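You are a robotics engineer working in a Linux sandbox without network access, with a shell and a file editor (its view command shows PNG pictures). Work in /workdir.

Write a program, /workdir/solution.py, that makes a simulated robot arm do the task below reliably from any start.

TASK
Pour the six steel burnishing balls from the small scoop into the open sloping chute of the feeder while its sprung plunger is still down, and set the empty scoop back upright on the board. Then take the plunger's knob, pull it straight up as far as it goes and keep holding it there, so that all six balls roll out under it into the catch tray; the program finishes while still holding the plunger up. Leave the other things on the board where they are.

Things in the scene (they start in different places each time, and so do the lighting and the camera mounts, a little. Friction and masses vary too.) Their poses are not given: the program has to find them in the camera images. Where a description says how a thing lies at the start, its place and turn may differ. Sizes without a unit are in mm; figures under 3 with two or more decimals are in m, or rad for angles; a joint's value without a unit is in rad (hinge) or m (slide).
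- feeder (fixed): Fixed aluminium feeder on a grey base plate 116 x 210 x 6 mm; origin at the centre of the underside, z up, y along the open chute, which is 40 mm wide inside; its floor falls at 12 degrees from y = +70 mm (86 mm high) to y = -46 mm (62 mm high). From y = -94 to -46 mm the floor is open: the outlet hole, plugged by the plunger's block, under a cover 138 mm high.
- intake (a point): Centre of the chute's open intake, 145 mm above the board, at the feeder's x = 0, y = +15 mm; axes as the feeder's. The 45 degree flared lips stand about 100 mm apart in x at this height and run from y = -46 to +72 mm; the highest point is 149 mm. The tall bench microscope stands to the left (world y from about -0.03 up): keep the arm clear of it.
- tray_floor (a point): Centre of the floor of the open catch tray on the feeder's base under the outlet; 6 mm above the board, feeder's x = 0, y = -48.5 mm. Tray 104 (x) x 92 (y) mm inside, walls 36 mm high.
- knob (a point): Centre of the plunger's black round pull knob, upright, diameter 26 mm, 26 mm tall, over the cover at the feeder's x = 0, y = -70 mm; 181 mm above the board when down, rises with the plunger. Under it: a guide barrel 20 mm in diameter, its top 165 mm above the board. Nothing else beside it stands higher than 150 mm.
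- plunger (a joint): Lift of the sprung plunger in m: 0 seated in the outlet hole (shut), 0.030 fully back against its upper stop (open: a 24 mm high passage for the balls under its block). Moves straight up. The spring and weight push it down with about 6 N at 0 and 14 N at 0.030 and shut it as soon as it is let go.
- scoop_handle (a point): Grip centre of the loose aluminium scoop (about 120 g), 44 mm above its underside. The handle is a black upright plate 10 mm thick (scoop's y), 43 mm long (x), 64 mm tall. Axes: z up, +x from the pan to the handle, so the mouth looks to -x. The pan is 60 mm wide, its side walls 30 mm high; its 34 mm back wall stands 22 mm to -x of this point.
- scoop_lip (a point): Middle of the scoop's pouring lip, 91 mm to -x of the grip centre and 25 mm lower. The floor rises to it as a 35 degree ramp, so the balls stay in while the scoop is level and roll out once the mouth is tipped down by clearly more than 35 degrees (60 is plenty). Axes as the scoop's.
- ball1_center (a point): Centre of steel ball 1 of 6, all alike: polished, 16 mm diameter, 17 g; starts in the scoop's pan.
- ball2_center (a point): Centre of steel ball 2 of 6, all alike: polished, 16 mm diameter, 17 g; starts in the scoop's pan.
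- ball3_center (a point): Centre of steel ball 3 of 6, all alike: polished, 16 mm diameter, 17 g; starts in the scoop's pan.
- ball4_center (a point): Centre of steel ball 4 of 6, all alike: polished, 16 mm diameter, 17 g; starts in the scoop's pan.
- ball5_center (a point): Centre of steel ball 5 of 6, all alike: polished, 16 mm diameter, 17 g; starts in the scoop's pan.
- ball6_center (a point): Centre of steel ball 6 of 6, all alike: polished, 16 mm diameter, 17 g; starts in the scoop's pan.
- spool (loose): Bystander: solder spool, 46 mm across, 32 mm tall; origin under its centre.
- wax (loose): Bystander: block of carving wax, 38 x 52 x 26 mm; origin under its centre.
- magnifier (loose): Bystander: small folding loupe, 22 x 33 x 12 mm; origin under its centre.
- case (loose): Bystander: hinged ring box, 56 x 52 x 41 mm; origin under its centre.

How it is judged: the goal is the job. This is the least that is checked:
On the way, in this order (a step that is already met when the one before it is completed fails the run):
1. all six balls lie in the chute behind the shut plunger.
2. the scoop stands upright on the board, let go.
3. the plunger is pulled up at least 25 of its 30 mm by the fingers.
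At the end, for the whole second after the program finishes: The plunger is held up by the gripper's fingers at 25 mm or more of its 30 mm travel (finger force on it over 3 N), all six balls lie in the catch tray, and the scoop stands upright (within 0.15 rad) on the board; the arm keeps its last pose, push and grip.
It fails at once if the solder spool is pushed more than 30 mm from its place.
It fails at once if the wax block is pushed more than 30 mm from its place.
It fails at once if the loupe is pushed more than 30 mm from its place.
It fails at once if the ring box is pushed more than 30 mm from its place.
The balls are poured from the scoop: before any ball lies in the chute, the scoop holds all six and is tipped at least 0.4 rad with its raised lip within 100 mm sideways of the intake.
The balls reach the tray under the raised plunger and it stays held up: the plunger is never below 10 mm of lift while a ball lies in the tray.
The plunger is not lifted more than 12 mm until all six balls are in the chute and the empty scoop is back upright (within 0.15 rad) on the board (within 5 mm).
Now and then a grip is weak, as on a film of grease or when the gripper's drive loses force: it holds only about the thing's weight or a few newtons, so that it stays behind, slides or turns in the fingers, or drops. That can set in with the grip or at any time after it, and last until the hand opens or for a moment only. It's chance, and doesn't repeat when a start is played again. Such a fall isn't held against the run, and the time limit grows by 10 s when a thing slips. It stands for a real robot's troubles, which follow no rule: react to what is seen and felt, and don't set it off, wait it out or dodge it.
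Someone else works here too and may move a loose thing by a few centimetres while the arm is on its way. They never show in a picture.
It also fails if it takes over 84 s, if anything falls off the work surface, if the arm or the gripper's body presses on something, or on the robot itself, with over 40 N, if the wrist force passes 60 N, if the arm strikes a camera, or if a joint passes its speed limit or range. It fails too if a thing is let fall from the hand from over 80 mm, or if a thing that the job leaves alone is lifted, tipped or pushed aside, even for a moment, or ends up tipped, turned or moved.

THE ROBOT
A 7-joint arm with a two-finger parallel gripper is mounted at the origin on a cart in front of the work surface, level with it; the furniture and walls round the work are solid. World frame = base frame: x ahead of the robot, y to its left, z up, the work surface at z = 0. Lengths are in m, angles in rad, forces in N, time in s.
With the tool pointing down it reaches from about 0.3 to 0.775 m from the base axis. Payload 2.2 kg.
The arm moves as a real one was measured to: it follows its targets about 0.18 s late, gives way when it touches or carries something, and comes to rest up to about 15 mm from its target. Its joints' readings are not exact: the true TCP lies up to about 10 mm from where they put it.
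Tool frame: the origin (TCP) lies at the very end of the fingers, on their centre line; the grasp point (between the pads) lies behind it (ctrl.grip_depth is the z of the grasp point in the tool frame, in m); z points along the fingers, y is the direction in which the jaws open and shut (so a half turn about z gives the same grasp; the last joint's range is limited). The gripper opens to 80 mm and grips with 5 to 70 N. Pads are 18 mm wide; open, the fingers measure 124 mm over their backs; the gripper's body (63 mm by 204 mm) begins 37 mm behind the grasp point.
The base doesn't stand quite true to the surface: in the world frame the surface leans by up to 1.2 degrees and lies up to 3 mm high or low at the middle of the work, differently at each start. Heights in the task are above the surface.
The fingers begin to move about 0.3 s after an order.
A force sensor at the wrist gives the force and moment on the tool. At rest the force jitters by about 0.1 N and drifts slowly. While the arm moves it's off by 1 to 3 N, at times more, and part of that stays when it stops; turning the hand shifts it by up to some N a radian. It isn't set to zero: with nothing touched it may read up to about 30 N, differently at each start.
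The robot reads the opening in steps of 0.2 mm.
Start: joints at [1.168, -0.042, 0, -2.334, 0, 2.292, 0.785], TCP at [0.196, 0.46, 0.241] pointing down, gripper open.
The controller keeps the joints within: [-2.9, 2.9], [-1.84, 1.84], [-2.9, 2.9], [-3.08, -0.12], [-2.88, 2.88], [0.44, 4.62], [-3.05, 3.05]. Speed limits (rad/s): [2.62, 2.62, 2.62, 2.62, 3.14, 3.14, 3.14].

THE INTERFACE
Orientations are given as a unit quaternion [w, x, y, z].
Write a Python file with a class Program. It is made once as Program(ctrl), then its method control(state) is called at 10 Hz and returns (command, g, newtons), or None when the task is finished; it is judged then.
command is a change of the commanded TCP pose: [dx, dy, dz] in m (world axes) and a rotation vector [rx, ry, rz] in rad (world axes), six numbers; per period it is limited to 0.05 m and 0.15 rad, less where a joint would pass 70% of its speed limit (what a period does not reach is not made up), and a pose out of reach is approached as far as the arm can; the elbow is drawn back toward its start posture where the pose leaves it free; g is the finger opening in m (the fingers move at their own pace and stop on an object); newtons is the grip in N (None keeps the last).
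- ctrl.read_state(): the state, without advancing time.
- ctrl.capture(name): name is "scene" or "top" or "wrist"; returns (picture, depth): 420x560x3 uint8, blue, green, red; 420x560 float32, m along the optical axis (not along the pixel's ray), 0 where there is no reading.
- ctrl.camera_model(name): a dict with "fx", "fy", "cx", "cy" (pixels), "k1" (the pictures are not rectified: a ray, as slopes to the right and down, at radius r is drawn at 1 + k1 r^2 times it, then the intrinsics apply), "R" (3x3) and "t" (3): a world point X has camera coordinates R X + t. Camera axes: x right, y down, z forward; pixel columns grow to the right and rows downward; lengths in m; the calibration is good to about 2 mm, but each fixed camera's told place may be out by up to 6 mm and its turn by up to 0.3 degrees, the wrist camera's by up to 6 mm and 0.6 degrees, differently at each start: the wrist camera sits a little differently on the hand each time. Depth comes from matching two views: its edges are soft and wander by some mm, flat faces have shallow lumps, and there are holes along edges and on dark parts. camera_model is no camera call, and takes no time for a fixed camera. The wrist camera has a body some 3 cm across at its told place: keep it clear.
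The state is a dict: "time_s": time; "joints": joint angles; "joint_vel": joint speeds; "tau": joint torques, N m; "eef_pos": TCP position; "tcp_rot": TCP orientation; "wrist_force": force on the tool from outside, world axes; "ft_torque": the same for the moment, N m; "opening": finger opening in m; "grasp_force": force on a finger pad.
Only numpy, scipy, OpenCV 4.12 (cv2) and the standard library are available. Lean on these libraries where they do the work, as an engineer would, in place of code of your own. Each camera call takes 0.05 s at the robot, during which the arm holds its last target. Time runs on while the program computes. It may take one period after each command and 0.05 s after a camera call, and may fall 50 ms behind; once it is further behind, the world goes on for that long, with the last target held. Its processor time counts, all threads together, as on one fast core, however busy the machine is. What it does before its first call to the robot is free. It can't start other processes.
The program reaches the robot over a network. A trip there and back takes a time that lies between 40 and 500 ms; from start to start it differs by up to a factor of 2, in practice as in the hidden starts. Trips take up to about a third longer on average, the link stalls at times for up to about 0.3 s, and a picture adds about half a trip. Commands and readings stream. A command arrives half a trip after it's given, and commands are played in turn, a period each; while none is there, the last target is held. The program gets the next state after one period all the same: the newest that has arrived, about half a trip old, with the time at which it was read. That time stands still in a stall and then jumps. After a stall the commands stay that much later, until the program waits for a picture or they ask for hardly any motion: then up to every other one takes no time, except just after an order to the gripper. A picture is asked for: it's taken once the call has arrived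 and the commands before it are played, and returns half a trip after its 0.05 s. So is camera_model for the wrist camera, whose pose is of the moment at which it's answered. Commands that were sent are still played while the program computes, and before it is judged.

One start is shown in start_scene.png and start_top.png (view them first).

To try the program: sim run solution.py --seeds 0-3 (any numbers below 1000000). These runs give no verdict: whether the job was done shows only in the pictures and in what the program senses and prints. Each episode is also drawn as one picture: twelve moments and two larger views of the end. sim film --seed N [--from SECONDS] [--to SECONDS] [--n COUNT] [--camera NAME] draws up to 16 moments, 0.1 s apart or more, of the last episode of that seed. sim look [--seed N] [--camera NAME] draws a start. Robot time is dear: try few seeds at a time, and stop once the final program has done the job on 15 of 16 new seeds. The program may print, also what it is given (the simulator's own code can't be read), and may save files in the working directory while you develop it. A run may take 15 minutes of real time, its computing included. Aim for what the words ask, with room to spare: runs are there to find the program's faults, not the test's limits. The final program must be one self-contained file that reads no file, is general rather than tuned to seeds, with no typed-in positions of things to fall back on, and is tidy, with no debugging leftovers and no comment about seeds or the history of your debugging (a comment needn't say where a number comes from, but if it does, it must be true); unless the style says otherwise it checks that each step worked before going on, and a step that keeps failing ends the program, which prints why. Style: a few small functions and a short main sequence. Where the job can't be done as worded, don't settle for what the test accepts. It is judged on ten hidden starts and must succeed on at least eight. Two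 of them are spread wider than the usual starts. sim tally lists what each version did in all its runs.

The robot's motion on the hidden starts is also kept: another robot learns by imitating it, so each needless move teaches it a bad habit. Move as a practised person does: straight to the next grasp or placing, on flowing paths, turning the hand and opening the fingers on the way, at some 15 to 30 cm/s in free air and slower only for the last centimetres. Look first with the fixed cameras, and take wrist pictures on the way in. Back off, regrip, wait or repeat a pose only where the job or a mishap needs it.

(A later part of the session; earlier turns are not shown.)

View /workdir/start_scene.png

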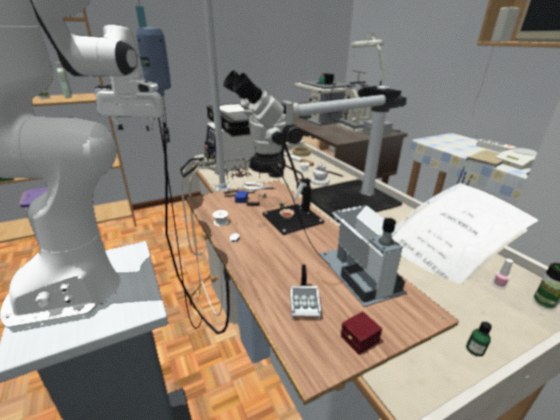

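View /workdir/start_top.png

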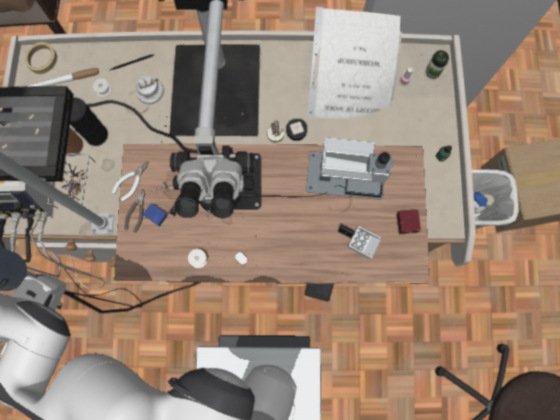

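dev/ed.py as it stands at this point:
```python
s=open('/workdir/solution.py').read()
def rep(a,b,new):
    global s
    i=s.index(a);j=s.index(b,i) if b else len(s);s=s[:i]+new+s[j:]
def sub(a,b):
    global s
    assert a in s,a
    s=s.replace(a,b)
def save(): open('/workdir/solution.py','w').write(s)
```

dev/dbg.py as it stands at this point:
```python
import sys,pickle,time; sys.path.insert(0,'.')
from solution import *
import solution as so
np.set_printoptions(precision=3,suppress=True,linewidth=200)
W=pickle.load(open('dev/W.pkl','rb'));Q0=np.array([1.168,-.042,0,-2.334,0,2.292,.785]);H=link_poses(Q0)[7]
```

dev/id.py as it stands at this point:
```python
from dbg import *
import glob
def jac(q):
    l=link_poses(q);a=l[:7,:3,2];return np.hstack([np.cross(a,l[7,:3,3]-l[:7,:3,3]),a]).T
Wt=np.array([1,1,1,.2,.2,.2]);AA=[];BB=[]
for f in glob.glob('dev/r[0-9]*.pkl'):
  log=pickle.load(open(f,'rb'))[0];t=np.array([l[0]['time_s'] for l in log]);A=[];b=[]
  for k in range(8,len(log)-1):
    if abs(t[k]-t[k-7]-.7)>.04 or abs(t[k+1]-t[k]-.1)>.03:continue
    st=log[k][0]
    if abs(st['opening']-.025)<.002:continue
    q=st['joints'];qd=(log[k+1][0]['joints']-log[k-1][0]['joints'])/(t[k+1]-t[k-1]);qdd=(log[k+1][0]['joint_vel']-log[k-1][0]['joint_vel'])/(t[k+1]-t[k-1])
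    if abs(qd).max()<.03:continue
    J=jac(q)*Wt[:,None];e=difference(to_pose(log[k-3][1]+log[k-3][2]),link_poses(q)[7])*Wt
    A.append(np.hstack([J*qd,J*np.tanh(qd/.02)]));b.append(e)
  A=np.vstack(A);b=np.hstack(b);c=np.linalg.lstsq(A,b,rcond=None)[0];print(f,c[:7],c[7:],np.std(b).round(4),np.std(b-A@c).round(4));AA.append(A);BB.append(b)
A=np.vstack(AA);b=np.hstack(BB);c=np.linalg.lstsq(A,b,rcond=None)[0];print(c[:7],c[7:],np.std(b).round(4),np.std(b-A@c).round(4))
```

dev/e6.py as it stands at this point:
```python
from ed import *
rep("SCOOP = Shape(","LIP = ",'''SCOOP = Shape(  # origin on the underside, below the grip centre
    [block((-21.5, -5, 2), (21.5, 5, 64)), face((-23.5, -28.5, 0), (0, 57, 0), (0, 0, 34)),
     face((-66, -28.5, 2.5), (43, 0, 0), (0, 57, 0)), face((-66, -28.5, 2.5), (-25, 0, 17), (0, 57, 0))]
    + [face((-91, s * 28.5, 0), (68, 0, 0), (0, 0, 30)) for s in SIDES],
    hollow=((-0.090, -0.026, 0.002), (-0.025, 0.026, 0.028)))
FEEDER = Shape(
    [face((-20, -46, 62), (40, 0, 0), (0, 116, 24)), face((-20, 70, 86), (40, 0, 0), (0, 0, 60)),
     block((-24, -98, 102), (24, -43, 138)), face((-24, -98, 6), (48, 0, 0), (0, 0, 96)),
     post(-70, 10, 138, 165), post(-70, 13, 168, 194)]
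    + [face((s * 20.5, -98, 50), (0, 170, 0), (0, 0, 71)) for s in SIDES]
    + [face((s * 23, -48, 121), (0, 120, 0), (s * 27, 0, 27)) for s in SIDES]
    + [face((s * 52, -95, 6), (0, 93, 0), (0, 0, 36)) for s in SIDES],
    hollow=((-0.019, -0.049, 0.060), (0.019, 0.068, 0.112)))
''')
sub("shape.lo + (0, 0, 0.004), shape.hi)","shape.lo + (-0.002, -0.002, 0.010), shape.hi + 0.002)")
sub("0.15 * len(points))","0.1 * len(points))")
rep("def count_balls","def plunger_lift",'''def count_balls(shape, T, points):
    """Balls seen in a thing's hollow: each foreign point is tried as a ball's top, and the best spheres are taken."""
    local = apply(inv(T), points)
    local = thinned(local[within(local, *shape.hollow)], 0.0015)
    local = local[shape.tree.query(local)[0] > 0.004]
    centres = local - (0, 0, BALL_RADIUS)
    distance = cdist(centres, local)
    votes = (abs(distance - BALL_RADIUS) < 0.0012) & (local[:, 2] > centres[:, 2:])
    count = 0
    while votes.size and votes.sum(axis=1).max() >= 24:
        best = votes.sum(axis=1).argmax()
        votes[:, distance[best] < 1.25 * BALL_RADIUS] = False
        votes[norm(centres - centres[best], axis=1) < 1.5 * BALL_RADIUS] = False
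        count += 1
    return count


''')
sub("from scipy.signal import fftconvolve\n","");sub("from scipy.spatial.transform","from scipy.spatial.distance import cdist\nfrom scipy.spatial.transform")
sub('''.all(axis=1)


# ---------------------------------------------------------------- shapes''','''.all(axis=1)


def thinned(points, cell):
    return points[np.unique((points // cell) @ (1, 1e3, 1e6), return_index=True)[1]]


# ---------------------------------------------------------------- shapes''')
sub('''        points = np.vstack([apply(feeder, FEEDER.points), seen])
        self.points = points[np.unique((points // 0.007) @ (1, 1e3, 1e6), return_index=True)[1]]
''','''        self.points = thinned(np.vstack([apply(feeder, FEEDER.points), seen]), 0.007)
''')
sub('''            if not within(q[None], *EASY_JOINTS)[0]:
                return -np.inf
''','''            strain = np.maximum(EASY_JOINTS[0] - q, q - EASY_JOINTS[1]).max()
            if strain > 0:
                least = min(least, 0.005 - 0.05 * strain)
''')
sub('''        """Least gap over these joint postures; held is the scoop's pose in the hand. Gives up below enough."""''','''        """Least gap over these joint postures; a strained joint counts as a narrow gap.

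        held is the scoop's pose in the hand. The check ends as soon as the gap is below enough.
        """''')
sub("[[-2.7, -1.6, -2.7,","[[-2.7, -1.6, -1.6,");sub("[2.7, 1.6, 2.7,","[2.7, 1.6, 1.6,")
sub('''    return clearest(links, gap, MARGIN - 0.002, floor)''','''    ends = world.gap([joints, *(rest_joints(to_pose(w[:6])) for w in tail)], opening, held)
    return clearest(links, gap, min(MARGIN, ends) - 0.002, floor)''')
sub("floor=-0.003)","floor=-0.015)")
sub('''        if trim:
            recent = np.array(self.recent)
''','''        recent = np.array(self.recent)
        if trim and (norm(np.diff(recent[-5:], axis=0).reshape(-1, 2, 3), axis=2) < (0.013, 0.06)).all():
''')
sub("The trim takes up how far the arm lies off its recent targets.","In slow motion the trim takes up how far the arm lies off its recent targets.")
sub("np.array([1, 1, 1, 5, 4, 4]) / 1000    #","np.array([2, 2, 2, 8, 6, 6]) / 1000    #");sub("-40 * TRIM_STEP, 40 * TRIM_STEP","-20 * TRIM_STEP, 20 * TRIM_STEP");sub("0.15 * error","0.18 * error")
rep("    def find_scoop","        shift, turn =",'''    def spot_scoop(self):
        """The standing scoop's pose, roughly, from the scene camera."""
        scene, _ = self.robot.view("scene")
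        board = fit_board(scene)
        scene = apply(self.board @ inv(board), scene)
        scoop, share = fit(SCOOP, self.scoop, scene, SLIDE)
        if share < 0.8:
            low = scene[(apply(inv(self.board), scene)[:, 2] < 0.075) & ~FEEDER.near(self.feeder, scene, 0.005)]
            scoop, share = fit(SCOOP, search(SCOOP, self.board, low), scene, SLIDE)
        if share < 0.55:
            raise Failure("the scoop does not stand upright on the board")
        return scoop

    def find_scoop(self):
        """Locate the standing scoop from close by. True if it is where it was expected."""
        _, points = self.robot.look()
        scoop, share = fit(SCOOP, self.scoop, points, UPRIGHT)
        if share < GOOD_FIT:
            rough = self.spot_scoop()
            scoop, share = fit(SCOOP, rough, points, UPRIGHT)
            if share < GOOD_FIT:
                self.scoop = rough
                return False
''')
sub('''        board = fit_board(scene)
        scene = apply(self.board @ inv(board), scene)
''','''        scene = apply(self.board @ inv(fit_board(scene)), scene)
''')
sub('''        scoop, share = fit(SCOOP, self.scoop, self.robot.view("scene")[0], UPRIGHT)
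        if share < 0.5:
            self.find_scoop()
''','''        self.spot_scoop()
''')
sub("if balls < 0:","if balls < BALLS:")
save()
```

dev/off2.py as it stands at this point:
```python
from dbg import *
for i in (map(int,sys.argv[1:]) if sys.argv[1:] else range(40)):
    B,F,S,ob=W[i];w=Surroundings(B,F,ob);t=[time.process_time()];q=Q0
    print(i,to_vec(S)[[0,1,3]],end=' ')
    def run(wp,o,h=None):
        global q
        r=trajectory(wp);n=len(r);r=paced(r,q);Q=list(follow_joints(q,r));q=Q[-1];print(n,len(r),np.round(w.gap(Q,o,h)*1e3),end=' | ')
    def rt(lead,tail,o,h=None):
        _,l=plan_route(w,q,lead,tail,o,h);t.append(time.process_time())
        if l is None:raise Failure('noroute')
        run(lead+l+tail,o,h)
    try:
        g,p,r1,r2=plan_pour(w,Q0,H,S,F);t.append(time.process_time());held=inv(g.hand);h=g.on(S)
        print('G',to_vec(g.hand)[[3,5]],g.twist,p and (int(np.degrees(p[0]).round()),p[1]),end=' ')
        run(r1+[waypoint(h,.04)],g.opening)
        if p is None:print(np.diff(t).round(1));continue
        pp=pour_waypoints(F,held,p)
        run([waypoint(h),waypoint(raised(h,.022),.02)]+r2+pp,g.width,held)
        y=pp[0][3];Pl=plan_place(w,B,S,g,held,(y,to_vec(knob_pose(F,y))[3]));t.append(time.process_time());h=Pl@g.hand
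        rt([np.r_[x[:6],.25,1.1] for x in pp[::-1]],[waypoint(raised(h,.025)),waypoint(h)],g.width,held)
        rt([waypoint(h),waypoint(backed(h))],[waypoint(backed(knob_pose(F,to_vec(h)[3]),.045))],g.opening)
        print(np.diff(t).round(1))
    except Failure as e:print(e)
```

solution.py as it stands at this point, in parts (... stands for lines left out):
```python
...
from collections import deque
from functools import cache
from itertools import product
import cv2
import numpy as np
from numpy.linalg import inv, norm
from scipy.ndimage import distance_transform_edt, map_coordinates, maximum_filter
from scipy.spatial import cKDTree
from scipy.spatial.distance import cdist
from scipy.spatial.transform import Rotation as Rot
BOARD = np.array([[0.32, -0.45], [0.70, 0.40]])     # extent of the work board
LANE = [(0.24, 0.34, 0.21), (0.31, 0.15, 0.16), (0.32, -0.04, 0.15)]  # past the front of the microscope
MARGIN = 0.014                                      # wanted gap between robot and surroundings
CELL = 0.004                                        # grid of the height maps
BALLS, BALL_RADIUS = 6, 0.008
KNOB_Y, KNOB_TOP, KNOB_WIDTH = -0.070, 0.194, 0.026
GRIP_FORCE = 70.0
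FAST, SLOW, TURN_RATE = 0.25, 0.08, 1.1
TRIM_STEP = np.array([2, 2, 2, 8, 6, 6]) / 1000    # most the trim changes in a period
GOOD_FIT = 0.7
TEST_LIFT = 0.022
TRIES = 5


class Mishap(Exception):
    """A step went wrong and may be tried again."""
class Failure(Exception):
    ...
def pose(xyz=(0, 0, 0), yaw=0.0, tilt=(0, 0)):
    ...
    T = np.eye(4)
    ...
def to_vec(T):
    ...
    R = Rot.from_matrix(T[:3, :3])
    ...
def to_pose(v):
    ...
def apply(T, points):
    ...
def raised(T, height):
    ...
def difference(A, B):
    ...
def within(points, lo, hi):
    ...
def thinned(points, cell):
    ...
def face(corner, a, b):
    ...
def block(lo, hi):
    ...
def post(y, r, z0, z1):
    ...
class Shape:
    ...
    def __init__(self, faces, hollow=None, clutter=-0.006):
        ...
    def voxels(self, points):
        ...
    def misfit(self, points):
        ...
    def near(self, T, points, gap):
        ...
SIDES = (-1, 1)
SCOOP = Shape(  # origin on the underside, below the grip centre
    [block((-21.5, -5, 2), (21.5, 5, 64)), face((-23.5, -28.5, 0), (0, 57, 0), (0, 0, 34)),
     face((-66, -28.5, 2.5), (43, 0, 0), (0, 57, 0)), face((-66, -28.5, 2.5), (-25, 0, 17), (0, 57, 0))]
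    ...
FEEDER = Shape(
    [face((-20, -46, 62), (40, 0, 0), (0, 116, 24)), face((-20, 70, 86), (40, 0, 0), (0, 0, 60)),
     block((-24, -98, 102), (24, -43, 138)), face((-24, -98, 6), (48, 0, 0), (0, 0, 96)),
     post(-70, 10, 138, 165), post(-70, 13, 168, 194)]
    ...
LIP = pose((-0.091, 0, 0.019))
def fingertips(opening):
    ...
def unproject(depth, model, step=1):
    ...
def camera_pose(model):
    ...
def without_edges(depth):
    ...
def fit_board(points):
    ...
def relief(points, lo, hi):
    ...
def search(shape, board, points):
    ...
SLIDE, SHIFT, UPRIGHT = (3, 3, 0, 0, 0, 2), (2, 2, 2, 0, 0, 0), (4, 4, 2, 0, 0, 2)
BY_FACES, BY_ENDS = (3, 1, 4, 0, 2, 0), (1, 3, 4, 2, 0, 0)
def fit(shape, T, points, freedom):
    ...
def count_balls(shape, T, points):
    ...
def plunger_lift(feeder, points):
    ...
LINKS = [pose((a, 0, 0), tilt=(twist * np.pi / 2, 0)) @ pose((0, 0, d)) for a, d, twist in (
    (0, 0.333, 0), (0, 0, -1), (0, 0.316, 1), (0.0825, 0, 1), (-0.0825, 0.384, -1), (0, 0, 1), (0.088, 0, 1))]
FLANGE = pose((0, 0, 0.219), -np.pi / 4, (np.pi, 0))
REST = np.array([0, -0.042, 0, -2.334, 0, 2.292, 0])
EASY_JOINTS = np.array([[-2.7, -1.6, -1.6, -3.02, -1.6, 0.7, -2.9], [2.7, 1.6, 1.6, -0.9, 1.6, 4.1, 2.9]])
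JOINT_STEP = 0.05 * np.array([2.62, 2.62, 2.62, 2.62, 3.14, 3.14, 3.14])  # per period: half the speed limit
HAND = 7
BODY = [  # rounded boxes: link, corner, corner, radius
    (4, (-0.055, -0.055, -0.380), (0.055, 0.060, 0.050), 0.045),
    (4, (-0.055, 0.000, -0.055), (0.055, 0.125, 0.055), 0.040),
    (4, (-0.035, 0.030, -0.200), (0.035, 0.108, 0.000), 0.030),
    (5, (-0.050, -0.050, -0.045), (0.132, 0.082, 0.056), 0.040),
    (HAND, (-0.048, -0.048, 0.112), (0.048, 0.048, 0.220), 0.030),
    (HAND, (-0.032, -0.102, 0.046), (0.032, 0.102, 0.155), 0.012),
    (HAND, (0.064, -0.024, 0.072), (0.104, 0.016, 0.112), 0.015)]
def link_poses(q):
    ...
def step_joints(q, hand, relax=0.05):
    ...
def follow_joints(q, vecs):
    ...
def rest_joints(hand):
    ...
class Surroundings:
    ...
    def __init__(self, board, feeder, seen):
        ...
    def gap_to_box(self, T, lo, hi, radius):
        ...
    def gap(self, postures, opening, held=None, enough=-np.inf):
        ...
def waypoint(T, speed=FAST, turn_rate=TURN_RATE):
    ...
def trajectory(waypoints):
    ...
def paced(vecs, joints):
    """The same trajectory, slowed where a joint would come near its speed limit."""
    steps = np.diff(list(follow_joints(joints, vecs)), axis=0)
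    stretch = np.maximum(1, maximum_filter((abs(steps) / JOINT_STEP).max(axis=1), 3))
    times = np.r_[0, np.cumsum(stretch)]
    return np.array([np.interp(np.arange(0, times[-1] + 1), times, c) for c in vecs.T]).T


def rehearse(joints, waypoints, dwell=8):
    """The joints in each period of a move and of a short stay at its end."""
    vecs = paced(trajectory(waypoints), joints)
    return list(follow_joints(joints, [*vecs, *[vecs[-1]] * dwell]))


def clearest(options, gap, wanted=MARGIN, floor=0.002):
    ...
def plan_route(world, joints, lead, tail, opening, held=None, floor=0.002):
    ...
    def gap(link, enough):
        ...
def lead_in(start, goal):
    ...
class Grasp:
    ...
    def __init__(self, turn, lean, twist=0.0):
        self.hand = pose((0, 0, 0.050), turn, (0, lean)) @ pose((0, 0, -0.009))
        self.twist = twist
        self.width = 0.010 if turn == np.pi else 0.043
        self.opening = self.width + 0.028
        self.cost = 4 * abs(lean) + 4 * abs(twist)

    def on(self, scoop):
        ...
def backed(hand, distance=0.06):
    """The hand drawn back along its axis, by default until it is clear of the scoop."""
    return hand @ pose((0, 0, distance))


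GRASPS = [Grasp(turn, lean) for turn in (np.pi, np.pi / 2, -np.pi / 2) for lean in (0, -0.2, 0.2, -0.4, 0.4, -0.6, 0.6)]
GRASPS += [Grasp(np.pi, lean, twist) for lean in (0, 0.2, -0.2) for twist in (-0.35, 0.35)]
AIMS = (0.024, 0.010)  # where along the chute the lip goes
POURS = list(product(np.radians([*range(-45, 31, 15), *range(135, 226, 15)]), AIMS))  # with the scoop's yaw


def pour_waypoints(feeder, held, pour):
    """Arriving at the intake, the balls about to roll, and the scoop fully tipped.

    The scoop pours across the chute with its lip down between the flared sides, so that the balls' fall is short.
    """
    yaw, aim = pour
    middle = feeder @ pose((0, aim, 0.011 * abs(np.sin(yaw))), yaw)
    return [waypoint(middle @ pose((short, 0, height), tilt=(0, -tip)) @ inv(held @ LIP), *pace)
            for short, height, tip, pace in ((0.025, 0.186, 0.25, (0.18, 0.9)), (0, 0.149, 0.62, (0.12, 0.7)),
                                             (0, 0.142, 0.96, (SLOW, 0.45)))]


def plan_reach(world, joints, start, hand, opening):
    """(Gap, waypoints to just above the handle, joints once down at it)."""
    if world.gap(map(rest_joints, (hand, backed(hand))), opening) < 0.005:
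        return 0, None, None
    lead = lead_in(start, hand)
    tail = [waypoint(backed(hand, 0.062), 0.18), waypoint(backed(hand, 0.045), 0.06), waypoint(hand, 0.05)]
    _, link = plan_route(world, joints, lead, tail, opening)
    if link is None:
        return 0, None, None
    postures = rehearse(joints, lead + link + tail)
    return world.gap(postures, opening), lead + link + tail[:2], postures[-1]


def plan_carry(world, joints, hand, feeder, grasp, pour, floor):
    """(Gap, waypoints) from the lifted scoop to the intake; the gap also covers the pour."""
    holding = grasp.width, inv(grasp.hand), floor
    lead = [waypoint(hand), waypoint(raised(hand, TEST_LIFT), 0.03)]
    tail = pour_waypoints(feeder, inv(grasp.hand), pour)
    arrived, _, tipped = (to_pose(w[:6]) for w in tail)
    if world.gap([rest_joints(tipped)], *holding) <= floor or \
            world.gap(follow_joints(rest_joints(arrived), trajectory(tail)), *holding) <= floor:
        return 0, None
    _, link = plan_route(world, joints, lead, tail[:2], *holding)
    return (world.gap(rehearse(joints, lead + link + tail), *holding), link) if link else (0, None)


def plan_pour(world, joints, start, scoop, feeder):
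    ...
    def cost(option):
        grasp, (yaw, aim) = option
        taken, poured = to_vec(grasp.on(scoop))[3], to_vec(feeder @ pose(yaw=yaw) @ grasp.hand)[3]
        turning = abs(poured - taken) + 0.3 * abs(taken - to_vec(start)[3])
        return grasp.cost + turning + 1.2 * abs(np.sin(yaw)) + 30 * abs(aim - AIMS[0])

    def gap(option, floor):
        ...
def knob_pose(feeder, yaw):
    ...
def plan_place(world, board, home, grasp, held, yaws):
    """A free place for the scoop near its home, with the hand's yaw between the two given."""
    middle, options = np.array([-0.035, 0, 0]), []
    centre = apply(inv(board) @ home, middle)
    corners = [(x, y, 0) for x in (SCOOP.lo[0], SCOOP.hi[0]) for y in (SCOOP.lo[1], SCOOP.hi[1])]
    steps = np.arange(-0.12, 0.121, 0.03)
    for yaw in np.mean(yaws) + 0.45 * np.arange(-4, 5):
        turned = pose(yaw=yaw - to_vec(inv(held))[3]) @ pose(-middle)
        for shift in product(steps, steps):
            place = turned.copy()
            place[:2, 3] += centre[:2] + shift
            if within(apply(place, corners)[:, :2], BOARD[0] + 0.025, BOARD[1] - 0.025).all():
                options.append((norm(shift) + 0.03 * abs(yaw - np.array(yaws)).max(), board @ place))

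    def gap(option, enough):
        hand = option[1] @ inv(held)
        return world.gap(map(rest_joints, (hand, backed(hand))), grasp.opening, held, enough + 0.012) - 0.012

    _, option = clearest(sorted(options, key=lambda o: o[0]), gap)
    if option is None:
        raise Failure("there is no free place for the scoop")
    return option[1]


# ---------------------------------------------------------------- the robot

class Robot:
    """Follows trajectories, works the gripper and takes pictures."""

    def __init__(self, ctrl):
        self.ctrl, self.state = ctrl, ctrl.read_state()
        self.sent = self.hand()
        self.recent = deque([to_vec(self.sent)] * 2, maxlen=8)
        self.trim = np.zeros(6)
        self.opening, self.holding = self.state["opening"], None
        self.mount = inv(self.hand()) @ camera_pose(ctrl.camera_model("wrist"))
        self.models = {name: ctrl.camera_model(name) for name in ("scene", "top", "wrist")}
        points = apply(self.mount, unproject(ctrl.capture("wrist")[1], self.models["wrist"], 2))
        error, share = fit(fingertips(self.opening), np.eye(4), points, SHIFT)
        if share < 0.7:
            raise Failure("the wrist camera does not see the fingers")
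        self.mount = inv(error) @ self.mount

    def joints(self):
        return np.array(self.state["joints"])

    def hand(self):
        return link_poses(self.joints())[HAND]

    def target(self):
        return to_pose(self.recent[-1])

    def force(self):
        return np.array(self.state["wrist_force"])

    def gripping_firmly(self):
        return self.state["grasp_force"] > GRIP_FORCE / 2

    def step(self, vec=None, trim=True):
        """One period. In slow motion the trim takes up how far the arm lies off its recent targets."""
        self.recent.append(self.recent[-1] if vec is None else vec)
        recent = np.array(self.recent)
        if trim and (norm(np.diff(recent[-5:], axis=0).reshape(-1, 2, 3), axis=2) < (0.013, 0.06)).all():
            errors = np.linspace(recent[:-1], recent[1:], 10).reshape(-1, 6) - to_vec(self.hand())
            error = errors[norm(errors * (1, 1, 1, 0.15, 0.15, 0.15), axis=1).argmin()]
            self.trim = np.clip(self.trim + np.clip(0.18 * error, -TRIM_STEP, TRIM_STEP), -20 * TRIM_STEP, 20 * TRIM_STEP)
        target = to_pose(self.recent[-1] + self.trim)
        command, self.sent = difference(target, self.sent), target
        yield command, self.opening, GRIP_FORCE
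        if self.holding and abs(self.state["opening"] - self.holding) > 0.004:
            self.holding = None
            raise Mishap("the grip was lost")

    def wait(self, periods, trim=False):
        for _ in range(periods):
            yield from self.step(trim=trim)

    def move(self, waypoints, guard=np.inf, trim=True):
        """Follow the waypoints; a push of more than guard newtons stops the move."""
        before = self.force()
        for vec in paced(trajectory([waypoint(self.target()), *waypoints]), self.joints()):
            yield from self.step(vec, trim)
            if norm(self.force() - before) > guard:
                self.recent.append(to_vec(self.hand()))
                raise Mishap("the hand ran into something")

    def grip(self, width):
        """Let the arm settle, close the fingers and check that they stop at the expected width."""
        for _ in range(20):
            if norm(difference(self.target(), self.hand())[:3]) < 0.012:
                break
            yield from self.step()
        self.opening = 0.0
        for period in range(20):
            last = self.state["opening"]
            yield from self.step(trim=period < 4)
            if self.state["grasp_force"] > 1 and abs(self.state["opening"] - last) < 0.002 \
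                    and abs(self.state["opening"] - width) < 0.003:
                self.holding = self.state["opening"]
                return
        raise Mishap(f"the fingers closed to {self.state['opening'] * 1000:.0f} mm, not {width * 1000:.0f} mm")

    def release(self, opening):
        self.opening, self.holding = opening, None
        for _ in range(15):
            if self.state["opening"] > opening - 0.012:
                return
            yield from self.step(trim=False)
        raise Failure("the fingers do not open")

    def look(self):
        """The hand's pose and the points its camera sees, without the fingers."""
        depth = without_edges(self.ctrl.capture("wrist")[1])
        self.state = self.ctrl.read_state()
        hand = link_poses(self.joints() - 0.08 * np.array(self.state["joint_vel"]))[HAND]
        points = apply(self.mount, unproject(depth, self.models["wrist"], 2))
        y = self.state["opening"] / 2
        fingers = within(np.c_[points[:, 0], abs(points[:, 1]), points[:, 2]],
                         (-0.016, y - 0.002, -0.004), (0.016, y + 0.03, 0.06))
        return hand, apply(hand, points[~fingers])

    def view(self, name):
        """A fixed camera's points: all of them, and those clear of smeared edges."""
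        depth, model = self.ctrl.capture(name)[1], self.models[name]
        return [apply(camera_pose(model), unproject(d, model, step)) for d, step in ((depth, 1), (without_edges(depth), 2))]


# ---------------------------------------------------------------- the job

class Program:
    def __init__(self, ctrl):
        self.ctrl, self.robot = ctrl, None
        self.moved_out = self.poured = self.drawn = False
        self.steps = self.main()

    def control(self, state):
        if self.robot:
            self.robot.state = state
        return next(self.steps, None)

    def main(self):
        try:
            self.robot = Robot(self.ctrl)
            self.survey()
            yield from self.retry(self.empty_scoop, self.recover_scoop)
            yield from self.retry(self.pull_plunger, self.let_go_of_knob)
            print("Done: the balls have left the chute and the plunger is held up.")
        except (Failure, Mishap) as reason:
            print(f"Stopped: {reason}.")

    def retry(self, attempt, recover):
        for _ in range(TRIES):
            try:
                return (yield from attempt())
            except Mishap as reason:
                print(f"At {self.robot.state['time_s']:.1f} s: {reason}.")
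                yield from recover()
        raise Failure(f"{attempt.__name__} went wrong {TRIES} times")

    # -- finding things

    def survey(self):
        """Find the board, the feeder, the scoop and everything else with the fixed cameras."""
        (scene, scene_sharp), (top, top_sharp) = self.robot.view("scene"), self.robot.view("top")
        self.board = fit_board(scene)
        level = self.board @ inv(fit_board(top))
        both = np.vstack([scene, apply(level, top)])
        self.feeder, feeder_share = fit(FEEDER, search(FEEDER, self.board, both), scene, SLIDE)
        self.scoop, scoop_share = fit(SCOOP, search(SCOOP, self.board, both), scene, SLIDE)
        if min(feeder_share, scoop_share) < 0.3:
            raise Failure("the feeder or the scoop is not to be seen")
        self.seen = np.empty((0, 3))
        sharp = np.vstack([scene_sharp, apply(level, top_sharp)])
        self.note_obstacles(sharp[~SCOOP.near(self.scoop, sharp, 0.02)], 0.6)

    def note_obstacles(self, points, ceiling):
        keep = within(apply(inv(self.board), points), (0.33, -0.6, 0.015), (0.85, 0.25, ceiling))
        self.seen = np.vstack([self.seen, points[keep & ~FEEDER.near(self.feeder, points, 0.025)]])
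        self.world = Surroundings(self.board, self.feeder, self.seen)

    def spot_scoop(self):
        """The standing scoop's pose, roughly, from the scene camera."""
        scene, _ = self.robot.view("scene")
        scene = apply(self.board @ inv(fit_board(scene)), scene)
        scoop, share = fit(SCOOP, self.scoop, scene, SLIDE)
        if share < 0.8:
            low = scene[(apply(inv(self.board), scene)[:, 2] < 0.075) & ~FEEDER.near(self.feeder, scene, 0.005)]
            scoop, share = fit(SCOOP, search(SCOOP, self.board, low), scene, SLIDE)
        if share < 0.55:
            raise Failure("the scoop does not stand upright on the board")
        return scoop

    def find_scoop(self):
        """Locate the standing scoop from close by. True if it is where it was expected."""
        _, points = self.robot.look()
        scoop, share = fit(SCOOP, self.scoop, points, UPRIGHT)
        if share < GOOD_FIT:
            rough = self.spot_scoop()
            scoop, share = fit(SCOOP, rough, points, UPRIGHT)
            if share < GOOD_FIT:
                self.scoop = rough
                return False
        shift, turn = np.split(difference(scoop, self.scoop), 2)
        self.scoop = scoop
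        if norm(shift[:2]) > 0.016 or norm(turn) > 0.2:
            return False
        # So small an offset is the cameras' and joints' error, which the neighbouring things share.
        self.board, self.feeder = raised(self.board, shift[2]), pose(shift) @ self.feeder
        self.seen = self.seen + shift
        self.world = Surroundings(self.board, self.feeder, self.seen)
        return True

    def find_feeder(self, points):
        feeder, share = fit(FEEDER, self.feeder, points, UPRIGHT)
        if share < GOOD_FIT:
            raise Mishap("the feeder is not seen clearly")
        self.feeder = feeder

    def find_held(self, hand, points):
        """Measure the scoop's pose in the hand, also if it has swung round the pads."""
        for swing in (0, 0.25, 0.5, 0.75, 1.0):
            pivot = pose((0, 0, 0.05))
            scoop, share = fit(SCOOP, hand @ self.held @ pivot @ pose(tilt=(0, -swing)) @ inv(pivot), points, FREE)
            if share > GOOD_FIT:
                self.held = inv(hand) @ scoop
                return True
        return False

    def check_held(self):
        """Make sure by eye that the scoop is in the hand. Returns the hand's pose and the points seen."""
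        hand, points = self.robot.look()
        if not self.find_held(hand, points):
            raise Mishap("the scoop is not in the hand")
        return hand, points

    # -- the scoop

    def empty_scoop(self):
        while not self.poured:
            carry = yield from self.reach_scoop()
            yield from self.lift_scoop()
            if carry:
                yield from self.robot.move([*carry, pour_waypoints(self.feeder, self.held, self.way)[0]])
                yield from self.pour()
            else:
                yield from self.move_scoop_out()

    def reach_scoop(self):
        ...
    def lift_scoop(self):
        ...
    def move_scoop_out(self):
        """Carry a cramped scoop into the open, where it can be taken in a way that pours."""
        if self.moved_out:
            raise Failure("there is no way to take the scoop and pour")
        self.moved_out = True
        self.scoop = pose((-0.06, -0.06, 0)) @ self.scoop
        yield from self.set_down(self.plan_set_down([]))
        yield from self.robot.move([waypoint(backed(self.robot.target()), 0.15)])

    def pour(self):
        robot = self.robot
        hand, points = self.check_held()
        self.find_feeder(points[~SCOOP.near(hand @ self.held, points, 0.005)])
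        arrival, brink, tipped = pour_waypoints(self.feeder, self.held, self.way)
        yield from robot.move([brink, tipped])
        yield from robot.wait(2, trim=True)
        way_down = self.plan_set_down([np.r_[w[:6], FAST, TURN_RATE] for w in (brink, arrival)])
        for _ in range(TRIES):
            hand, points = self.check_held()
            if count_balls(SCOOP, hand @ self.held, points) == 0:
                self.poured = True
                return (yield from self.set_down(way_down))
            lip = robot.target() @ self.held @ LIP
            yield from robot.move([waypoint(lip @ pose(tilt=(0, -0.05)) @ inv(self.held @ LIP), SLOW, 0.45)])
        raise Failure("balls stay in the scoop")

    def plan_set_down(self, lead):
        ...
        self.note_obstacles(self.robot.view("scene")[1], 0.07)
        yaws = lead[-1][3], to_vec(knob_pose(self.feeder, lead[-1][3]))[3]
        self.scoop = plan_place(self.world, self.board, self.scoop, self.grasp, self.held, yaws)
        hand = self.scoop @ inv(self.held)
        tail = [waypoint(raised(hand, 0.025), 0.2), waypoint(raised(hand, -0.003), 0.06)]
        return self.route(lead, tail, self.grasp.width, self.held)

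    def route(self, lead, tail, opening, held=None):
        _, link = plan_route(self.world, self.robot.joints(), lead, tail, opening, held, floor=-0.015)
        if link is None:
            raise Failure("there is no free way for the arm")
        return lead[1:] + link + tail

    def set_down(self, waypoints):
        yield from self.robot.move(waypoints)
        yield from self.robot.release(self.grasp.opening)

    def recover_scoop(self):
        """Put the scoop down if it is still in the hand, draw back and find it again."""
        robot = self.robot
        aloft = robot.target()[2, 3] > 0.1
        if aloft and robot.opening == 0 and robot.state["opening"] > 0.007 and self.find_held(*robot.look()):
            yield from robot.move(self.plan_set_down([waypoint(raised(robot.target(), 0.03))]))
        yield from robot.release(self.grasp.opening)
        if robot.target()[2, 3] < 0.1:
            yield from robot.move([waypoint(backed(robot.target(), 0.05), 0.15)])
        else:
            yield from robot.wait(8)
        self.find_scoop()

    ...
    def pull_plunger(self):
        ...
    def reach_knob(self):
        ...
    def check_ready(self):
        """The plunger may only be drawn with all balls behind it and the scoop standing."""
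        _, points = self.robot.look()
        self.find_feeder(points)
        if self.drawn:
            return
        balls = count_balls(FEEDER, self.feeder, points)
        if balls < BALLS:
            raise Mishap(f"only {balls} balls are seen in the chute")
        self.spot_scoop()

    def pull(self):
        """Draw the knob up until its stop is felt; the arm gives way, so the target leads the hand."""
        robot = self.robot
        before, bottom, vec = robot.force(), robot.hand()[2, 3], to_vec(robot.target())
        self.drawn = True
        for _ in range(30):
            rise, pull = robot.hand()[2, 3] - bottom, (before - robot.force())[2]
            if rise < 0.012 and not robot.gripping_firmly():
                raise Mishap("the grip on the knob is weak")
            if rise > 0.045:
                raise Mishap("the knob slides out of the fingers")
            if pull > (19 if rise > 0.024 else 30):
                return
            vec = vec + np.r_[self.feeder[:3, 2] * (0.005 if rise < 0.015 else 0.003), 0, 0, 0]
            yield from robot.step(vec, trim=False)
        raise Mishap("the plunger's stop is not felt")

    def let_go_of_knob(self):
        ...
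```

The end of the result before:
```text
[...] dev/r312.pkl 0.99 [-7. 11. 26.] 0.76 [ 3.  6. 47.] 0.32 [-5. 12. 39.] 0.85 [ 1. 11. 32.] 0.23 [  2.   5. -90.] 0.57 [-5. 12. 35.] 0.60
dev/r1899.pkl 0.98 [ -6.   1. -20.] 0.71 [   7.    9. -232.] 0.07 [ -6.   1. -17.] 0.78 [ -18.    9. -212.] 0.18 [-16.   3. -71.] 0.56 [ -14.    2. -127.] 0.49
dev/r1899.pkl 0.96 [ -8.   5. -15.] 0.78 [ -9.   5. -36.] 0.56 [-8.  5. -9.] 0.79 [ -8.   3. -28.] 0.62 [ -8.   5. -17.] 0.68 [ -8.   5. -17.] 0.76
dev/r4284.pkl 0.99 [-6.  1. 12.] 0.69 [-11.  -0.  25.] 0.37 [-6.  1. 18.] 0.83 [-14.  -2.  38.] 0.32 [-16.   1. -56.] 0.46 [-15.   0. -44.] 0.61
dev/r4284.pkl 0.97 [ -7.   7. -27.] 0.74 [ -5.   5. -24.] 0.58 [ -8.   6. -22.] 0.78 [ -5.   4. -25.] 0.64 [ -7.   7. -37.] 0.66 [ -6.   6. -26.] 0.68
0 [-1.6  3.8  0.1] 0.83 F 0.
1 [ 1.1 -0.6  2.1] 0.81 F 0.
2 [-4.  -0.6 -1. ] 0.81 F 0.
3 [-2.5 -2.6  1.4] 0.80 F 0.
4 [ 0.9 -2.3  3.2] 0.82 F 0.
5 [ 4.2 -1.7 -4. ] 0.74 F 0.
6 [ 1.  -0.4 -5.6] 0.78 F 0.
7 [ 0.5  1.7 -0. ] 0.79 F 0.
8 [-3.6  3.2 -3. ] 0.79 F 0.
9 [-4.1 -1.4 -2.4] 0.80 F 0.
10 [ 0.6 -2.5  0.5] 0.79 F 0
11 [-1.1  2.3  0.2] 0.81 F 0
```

```bash
cd /workdir && export OMP_NUM_THREADS=1 OPENBLAS_NUM_THREADS=1 && cat > dev/e13.py <<'E'
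from ed import *
sub("GOOD_FIT = 0.7","GOOD_FIT, ROUGH_FIT = 0.8, 0.3")
sub("        if share < 0.7:\n","        if share < 0.5:\n")
sub("min(feeder_share, scoop_share) < 0.3","min(feeder_share, scoop_share) < ROUGH_FIT")
rep("        scoop, share = fit(SCOOP, self.scoop, scene, SLIDE)\n        if share < 0.8","    def find_scoop",'''        low = scene[(apply(inv(self.board), scene)[:, 2] < 0.075) & ~FEEDER.near(self.feeder, scene, 0.005)]
        scoop, share = fit(SCOOP, search(SCOOP, self.board, low), scene, SLIDE)
        if share < ROUGH_FIT:
            raise Failure("the scoop does not stand upright on the board")
        return scoop

''')
rep("        for swing in (0, 0.25","            if share > GOOD_FIT:",'''        pivot = pose((0, 0, 0.05))
        for swing in (0, 0.25, 0.5, 0.75, 1.0) if self.grasp.by_faces else (0,):
            guess = hand @ self.held @ pivot @ pose(tilt=(0, -swing)) @ inv(pivot)
            scoop, share = fit(SCOOP, guess, points, BY_FACES if self.grasp.by_faces else BY_ENDS)
''')
sub('''        self.twist = twist
        self.width = 0.010 if turn == np.pi else 0.043''','''        self.twist, self.by_faces = twist, turn == np.pi
        self.width = 0.010 if self.by_faces else 0.043''')
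sub("AIMS = (0.024, 0.010)","AIMS = (0.026, 0.014)")
sub("range(135, 226, 15)","range(150, 226, 15)")
rep("def pour_waypoints","def plan_reach",'''def pour_waypoints(feeder, held, pour):
    """Arriving at the intake, the balls about to roll, the scoop fully tipped, and lifted out again.

    The scoop pours across the chute with its lip down between the flared sides, so that the balls' fall is short.
    """
    yaw, aim = pour
    middle = feeder @ pose((0, aim, 0.013 * abs(np.sin(yaw))), yaw)
    stages = ((0.015, 0.184, 0.33, 0.18, 0.9), (-0.007, 0.143, 0.58, 0.06, 0.35),
              (-0.007, 0.135, 0.92, 0.06, 0.3), (0.005, 0.195, 0.7, 0.15, 0.7))
    return [waypoint(middle @ pose((short, 0, height), tilt=(0, -tip)) @ inv(held @ LIP), speed, turn_rate)
            for short, height, tip, speed, turn_rate in stages]


''')
sub("tail = pour_waypoints(feeder, inv(grasp.hand), pour)\n","tail = pour_waypoints(feeder, inv(grasp.hand), pour)[:3]\n")
sub("1.2 * abs(np.sin(yaw)) + 30","1.2 * abs(np.sin(yaw)) + 0.6 * np.sin(yaw) + 30")
sub("HAND = 7\n","EXTRA_LAG = np.array([0, 0.065, 0, 0.07, 0, 0.045, 0.02])  # how much later than the first each joint follows\nHAND = 7\n")
sub('''def rehearse(''','''def leads(vecs, joints):
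    """What to add to each pose so that the joints, lagging unequally, keep the hand on its path."""
    postures = np.array(list(follow_joints(joints, vecs)))
    early = postures + EXTRA_LAG * np.gradient(postures, 0.1, axis=0)
    ahead = np.array([to_vec(link_poses(a)[HAND]) - to_vec(link_poses(q)[HAND]) for a, q in zip(early, postures)])
    return np.vstack([ahead[:-1], np.zeros(6)])


def rehearse(''')
sub("def step(self, vec=None, trim=True):","def step(self, vec=None, trim=True, lead=0):")
sub("to_pose(self.recent[-1] + self.trim)","to_pose(self.recent[-1] + self.trim + lead)")
sub('''guard=np.inf, trim=True):''','''guard=18, trim=True):''')
sub('''        for vec in paced(trajectory([waypoint(self.target()), *waypoints]), self.joints()):
            yield from self.step(vec, trim)''','''        vecs = paced(trajectory([waypoint(self.target()), *waypoints]), self.joints())
        for vec, lead in zip(vecs, leads(vecs, self.joints())):
            yield from self.step(vec, trim, lead)''')
rep("        arrival, brink, tipped = pour_waypoints(self.feeder","    def route(self",'''        _, brink, tipped, lifted = pour_waypoints(self.feeder, self.held, self.way)
        yield from robot.move([brink, tipped])
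        for _ in range(TRIES):
            hand, points = self.check_held()
            if count_balls(SCOOP, hand @ self.held, points) == 0:
                self.poured = True
                return (yield from self.set_down([lifted]))
            lip = raised(robot.target() @ self.held @ LIP, 0.003)
            yield from robot.move([waypoint(lip @ pose(tilt=(0, -0.05)) @ inv(self.held @ LIP), SLOW, 0.45)])
        raise Failure("balls stay in the scoop")

    def set_down(self, lead):
        """Look for a free place on the board, take the scoop there by way of lead, and let go."""
        robot = self.robot
        lead = [waypoint(robot.target()), *lead]
        _, points = robot.view("scene")
        self.note_obstacles(points[~SCOOP.near(robot.hand() @ self.held, points, 0.03)], 0.07)
        yaws = lead[-1][3], to_vec(knob_pose(self.feeder, lead[-1][3]))[3]
        self.scoop = plan_place(self.world, self.board, self.scoop, self.grasp, self.held, yaws)
        hand = self.scoop @ inv(self.held)
        tail = [waypoint(raised(hand, 0.025), 0.2), waypoint(raised(hand, -0.003), 0.06)]
        yield from robot.move(self.route(lead, tail, self.grasp.width, self.held))
        yield from robot.release(self.grasp.opening)

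''')
rep("    def set_down(self, waypoints)","    def recover_scoop","")
sub("yield from self.set_down(self.plan_set_down([]))","yield from self.set_down([])")
sub("yield from robot.move(self.plan_set_down([waypoint(raised(robot.target(), 0.03))]))","yield from self.set_down([waypoint(raised(robot.target(), 0.03))])")
sub("        self.spot_scoop()\n\n    def pull(self)","\n    def pull(self)")
sub('''                yield from self.move_scoop_out()
''','''                yield from self.move_scoop_out()
        self.check_standing()
''')
sub('''    # -- the scoop
''','''    def check_standing(self):
        _, points = self.robot.look()
        if fit(SCOOP, self.scoop, points, UPRIGHT)[1] < GOOD_FIT:
            self.scoop = self.spot_scoop()

    # -- the scoop
''')
sub("with all balls behind it and the scoop standing.","with all balls behind it.")
save()
E
cd dev; python3 e13.py; cd ..; cat > dev/pg.py <<'E'
from dbg import *
w=Surroundings(np.eye(4),np.eye(4),np.zeros((0,3)));w.points=FEEDER.points;w.tree=FEEDER.tree;w.berth=np.zeros(len(w.points))
for p in POURS[:12]:
    V=pour_waypoints(np.eye(4),np.eye(4),p)
    print(np.degrees(p[0]).round(),p[1],np.array([w.gap_to_box(to_pose(v),SCOOP.lo,(.022,.03,.03),.002)*1e3 for v in trajectory(V)[::2]]).round())
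E
python3 dev/pg.py; python3 dev/id.py | tail -1
sed -i 's/pp=pour_waypoints(F,held,p)/*pp,up=pour_waypoints(F,held,p)/; s/rt(\[np.r_\[x\[:6\],.25,1.1\] for x in pp\[::-1\]\]/rt([pp[-1],up]/' dev/off2.py; nproc; for k in 0 1 2 3; do python3 dev/off2.py $(seq $((k*10)) $((k*10+9))) > dev/o$k.txt 2>&1 & done; wait; cat dev/o[0-3].txt
```

```text
-45.0 0.026 [26. 25. 19. 13. 11. 10.  9.  8.  8.  8. 19. 35. 39.]
-45.0 0.014 [18. 18. 18. 13. 11. 10.  9.  8.  8.  8. 19. 25. 29.]
-30.0 0.026 [28. 24. 17. 12.  9. 10. 11. 10.  9.  9. 20. 37. 44.]
-30.0 0.014 [28. 24. 17. 12.  9. 10. 11. 10.  9.  9. 20. 32. 33.]
-15.0 0.026 [27. 22. 16. 11.  9.  9. 11. 11. 10. 10. 18. 38. 45.]
-15.0 0.014 [27. 22. 16. 11.  9.  9. 11. 11. 10. 10. 21. 38. 40.]
0.0 0.026 [25. 19. 14. 11.  9. 10. 12. 13. 12. 13. 14. 29. 46.]
0.0 0.014 [26. 21. 15. 11.  9. 10. 12. 13. 12. 13. 24. 40. 43.]
15.0 0.026 [25. 19. 13. 10.  8.  9.  9.  9.  9. 10. 12. 31. 42.]
15.0 0.014 [27. 22. 16. 11.  9. 10. 11. 11. 10. 10. 22. 37. 45.]
30.0 0.026 [27. 21. 14.  9.  7.  7.  7.  8.  8.  9. 14. 34. 45.]
30.0 0.014 [29. 24. 17. 12. 10. 10. 11. 11. 10. 10. 20. 37. 45.]
[0.045 0.111 0.04  0.117 0.045 0.089 0.067] [0.008 0.006 0.008 0.005 0.019 0.011 0.029] 0.0105 0.0058
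1
0 [ 0.369 -0.229  2.052] G [-1.571  0.   ] 0.0 (180, 0.026) 48 48 35.0 | 47 47 16.0 | 20 22 20.0 | 17 17 13.0 | [0.6 0.2 0.1 0.1]
1 [ 0.358 -0.244  2.716] G [-1.571  0.   ] 0.0 (195, 0.026) 48 48 23.0 | 47 47 16.0 | 20 22 18.0 | 19 19 23.0 | [0.6 0.2 0.1 0.1]
2 [ 0.503 -0.125  0.703] G [1.571 0.2  ] 0.0 (0, 0.026) 60 60 8.0 | 51 51 11.0 | 22 22 21.0 | 18 18 13.0 | [2.  0.2 0.1 0.1]
3 [ 0.482 -0.24  -0.745] G [3.142 0.   ] 0.0 (-30, 0.026) 50 51 18.0 | 50 50 15.0 | 22 22 17.0 | 19 19 23.0 | [0.4 0.1 0.1 0.1]
4 [ 0.436 -0.172 -1.571] G [3.142 0.   ] 0.0 (-30, 0.026) 47 47 25.0 | 51 51 15.0 | 23 23 17.0 | 16 16 12.0 | [0.4 0.2 0.1 0.1]
5 [ 0.406 -0.199 -1.736] G [-1.571 -0.2  ] 0.0 (195, 0.026) 48 51 9.0 | 46 46 9.0 | 23 23 18.0 | 18 18 13.0 | [8.7 0.1 0.1 0.1]
6 [ 0.426 -0.334 -1.754] G [3.142 0.   ] 0.0 (225, 0.026) 52 52 18.0 | 45 45 14.0 | 21 22 16.0 | 18 18 23.0 | [0.4 0.1 0.  0.1]
7 [ 0.449 -0.205  0.237] G [1.571 0.   ] 0.0 (0, 0.026) 48 48 20.0 | 50 51 16.0 | 23 28 13.0 | 18 18 18.0 | [0.4 0.1 0.1 0.1]
8 [ 0.429 -0.258  0.855] G [1.571 0.   ] 0.0 (30, 0.026) 50 51 29.0 | 51 51 15.0 | 25 26 17.0 | 17 17 23.0 | [0.5 0.1 0.  0.1]
9 [ 0.385 -0.25  -1.83 ] G [3.142 0.   ] 0.0 (225, 0.026) 49 49 22.0 | 46 46 15.0 | 21 23 14.0 | 17 17 16.0 | [0.4 0.1 0.  0.1]
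10 [ 0.406 -0.154  2.772] G [-1.571  0.   ] 0.0 (195, 0.026) 46 46 33.0 | 46 46 15.0 | 21 24 18.0 | 17 17 12.0 | [0.5 0.1 0.1 0.1]
11 [ 0.401 -0.282 -2.068] G [3.142 0.   ] 0.0 (195, 0.026) 50 50 34.0 | 46 46 15.0 | 20 21 17.0 | 17 17 14.0 | [0.4 0.1 0.  0.1]
12 [ 0.476 -0.301 -0.317] G [ 1.571 -0.4  ] 0.0 (15, 0.026) 53 55 15.0 | 54 54 15.0 | 26 26 17.0 | 15 15 16.0 | [1.5 0.2 0.2 0.1]
13 [ 0.498 -0.063  0.858] G [3.142 0.6  ] 0.0 None 57 57 13.0 | [0.8]
14 [ 0.497 -0.224  1.321] G [1.571 0.   ] 0.0 (0, 0.026) 50 52 28.0 | 49 50 16.0 | 23 26 21.0 | 17 17 19.0 | [0.6 0.4 0.1 0.1]
15 [ 0.39  -0.194  2.807] G [-1.571  0.   ] 0.0 (195, 0.026) 47 47 24.0 | 47 47 16.0 | 21 23 18.0 | 18 18 16.0 | [0.6 0.2 0.1 0.1]
16 [ 0.428 -0.18  -1.425] G [3.142 0.   ] 0.0 (-30, 0.026) 47 47 14.0 | 50 50 14.0 | 23 23 17.0 | 17 17 12.0 | [0.4 0.2 0.1 0.1]
17 [ 0.442 -0.129  2.358] G [-1.571  0.   ] 0.0 (225, 0.026) 46 46 14.0 | 49 49 15.0 | 23 24 17.0 | 19 19 17.0 | [1.3 0.1 0.1 0. ]
18 [ 0.518 -0.33   1.455] G [3.142 0.   ] 0.0 (195, 0.026) 57 57 27.0 | 51 51 13.0 | 26 26 18.0 | 16 16 18.0 | [1.4 0.1 0.1 0.1]
19 [ 0.443 -0.084 -1.456] G [1.571 0.   ] 0.0 (-15, 0.026) 47 47 11.0 | 51 51 10.0 | 25 31 0.0 | 19 19 5.0 | [1.7 0.2 0.3 0.2]
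20 [ 0.468 -0.179  1.507] G [1.571 0.   ] 0.0 (195, 0.026) 57 57 25.0 | 74 74 13.0 | 21 22 14.0 | 22 22 23.0 | [5.6 0.3 0.1 0.1]
21 [ 0.472 -0.157  3.194] G [-1.571  0.   ] 0.0 (210, 0.026) 51 51 12.0 | 47 47 15.0 | 21 23 17.0 | 18 18 16.0 | [1.4 0.2 0.1 0.1]
22 [ 0.42  -0.197  0.625] G [-1.571  0.   ] 0.0 (30, 0.026) 47 47 27.0 | 51 51 14.0 | 24 24 17.0 | 18 18 23.0 | [2.2 0.1 0.  0.1]
23 [ 0.449 -0.12   0.951] G [-1.571 -0.4  ] 0.0 (180, 0.026) 48 53 21.0 | 56 63 11.0 | 20 22 22.0 | 17 17 23.0 | [1.8 0.1 0.1 0.1]
24 [ 0.458 -0.191  0.066] G [ 3.142 -0.2  ] 0.0 (-30, 0.026) 58 58 10.0 | 50 50 11.0 | 26 26 17.0 | 17 17 15.0 | [2.  0.2 0.1 0.1]
25 [ 0.449 -0.199  0.224] G [1.571 0.4  ] 0.0 (15, 0.026) 48 48 18.0 | 51 51 12.0 | 23 23 18.0 | 17 19 12.0 | [2.8 0.2 0.1 0.1]
26 [ 0.456 -0.282 -0.731] G [ 1.571 -0.4  ] 0.0 (15, 0.026) 51 54 22.0 | 52 52 16.0 | 24 24 16.0 | 15 15 13.0 | [4.2 0.2 0.  0.1]
27 [ 0.515 -0.079  2.579] G [-1.571 -0.6  ] 0.0 (30, 0.014) 48 57 19.0 | 59 62 11.0 | 25 32 17.0 | 20 32 14.0 | [6.  0.2 0.1 0.1]
28 [ 0.414 -0.26  -1.877] G [1.571 0.   ] 0.0 (195, 0.014) 50 50 27.0 | 46 46 11.0 | 22 25 14.0 | 18 18 12.0 | [2.1 0.2 0.1 0.1]
29 [ 0.38  -0.218  1.326] G [-1.571  0.   ] 0.0 (0, 0.026) 47 47 30.0 | 51 60 -23.0 | 27 34 -21.0 | 18 18 23.0 | [0.5 0.2 0.1 0.1]
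30 [ 0.46  -0.169  0.917] G [-1.571 -0.4  ] 0.0 (150, 0.026) 48 49 21.0 | 54 62 16.0 | 20 21 16.0 | 18 18 23.0 | [4.9 0.2 0.1 0.1]
31 [ 0.474 -0.303 -0.951] G [ 1.571 -0.4  ] 0.0 (-45, 0.026) 52 54 20.0 | 50 51 14.0 | 21 22 15.0 | 18 18 23.0 | [0.7 0.4 0.1 0.1]
32 [ 0.424 -0.19   2.519] G [-1.571  0.   ] 0.0 (225, 0.026) 47 47 27.0 | 48 48 15.0 | 21 22 17.0 | 17 17 13.0 | [1.2 0.2 0.1 0.1]
33 [ 0.498 -0.398 -1.52 ] G [1.571 0.   ] 0.0 (180, 0.026) 56 56 38.0 | 52 53 14.0 | 26 26 20.0 | 19 19 13.0 | [0.9 0.2 0.1 0.1]
34 [ 0.367 -0.334 -2.752] G [3.142 0.   ] 0.0 (180, 0.026) 52 52 26.0 | 47 47 16.0 | 20 21 22.0 | 17 17 14.0 | [0.6 0.2 0.1 0.1]
35 [ 0.386 -0.248  3.228] G [-1.571  0.   ] 0.0 (180, 0.026) 49 49 32.0 | 46 46 16.0 | 20 22 22.0 | 17 17 23.0 | [0.6 0.2 0.1 0.1]
36 [ 0.392 -0.19   1.689] G [-1.571  0.   ] 0.0 (180, 0.026) 47 47 37.0 | 48 48 16.0 | 22 23 14.0 | 19 19 23.0 | [0.5 0.2 0.  0.1]
37 [ 0.364 -0.243 -2.764] G [-1.571  0.   ] 0.0 (195, 0.026) 48 48 31.0 | 46 46 15.0 | 21 22 18.0 | 18 18 23.0 | [0.6 0.2 0.1 0.1]
38 [ 0.43  -0.308 -0.727] G [-1.571  0.   ] 0.0 (-15, 0.026) 58 58 30.0 | 51 51 15.0 | 32 40 16.0 | 17 17 23.0 | [1.1 0.2 0.1 0.1]
39 [ 0.374 -0.208  3.124] G [-1.571  0.   ] 0.0 (195, 0.026) 47 47 30.0 | 46 46 16.0 | 20 23 19.0 | 17 17 13.0 | [0.6 0.1 0.1 0.1]
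```

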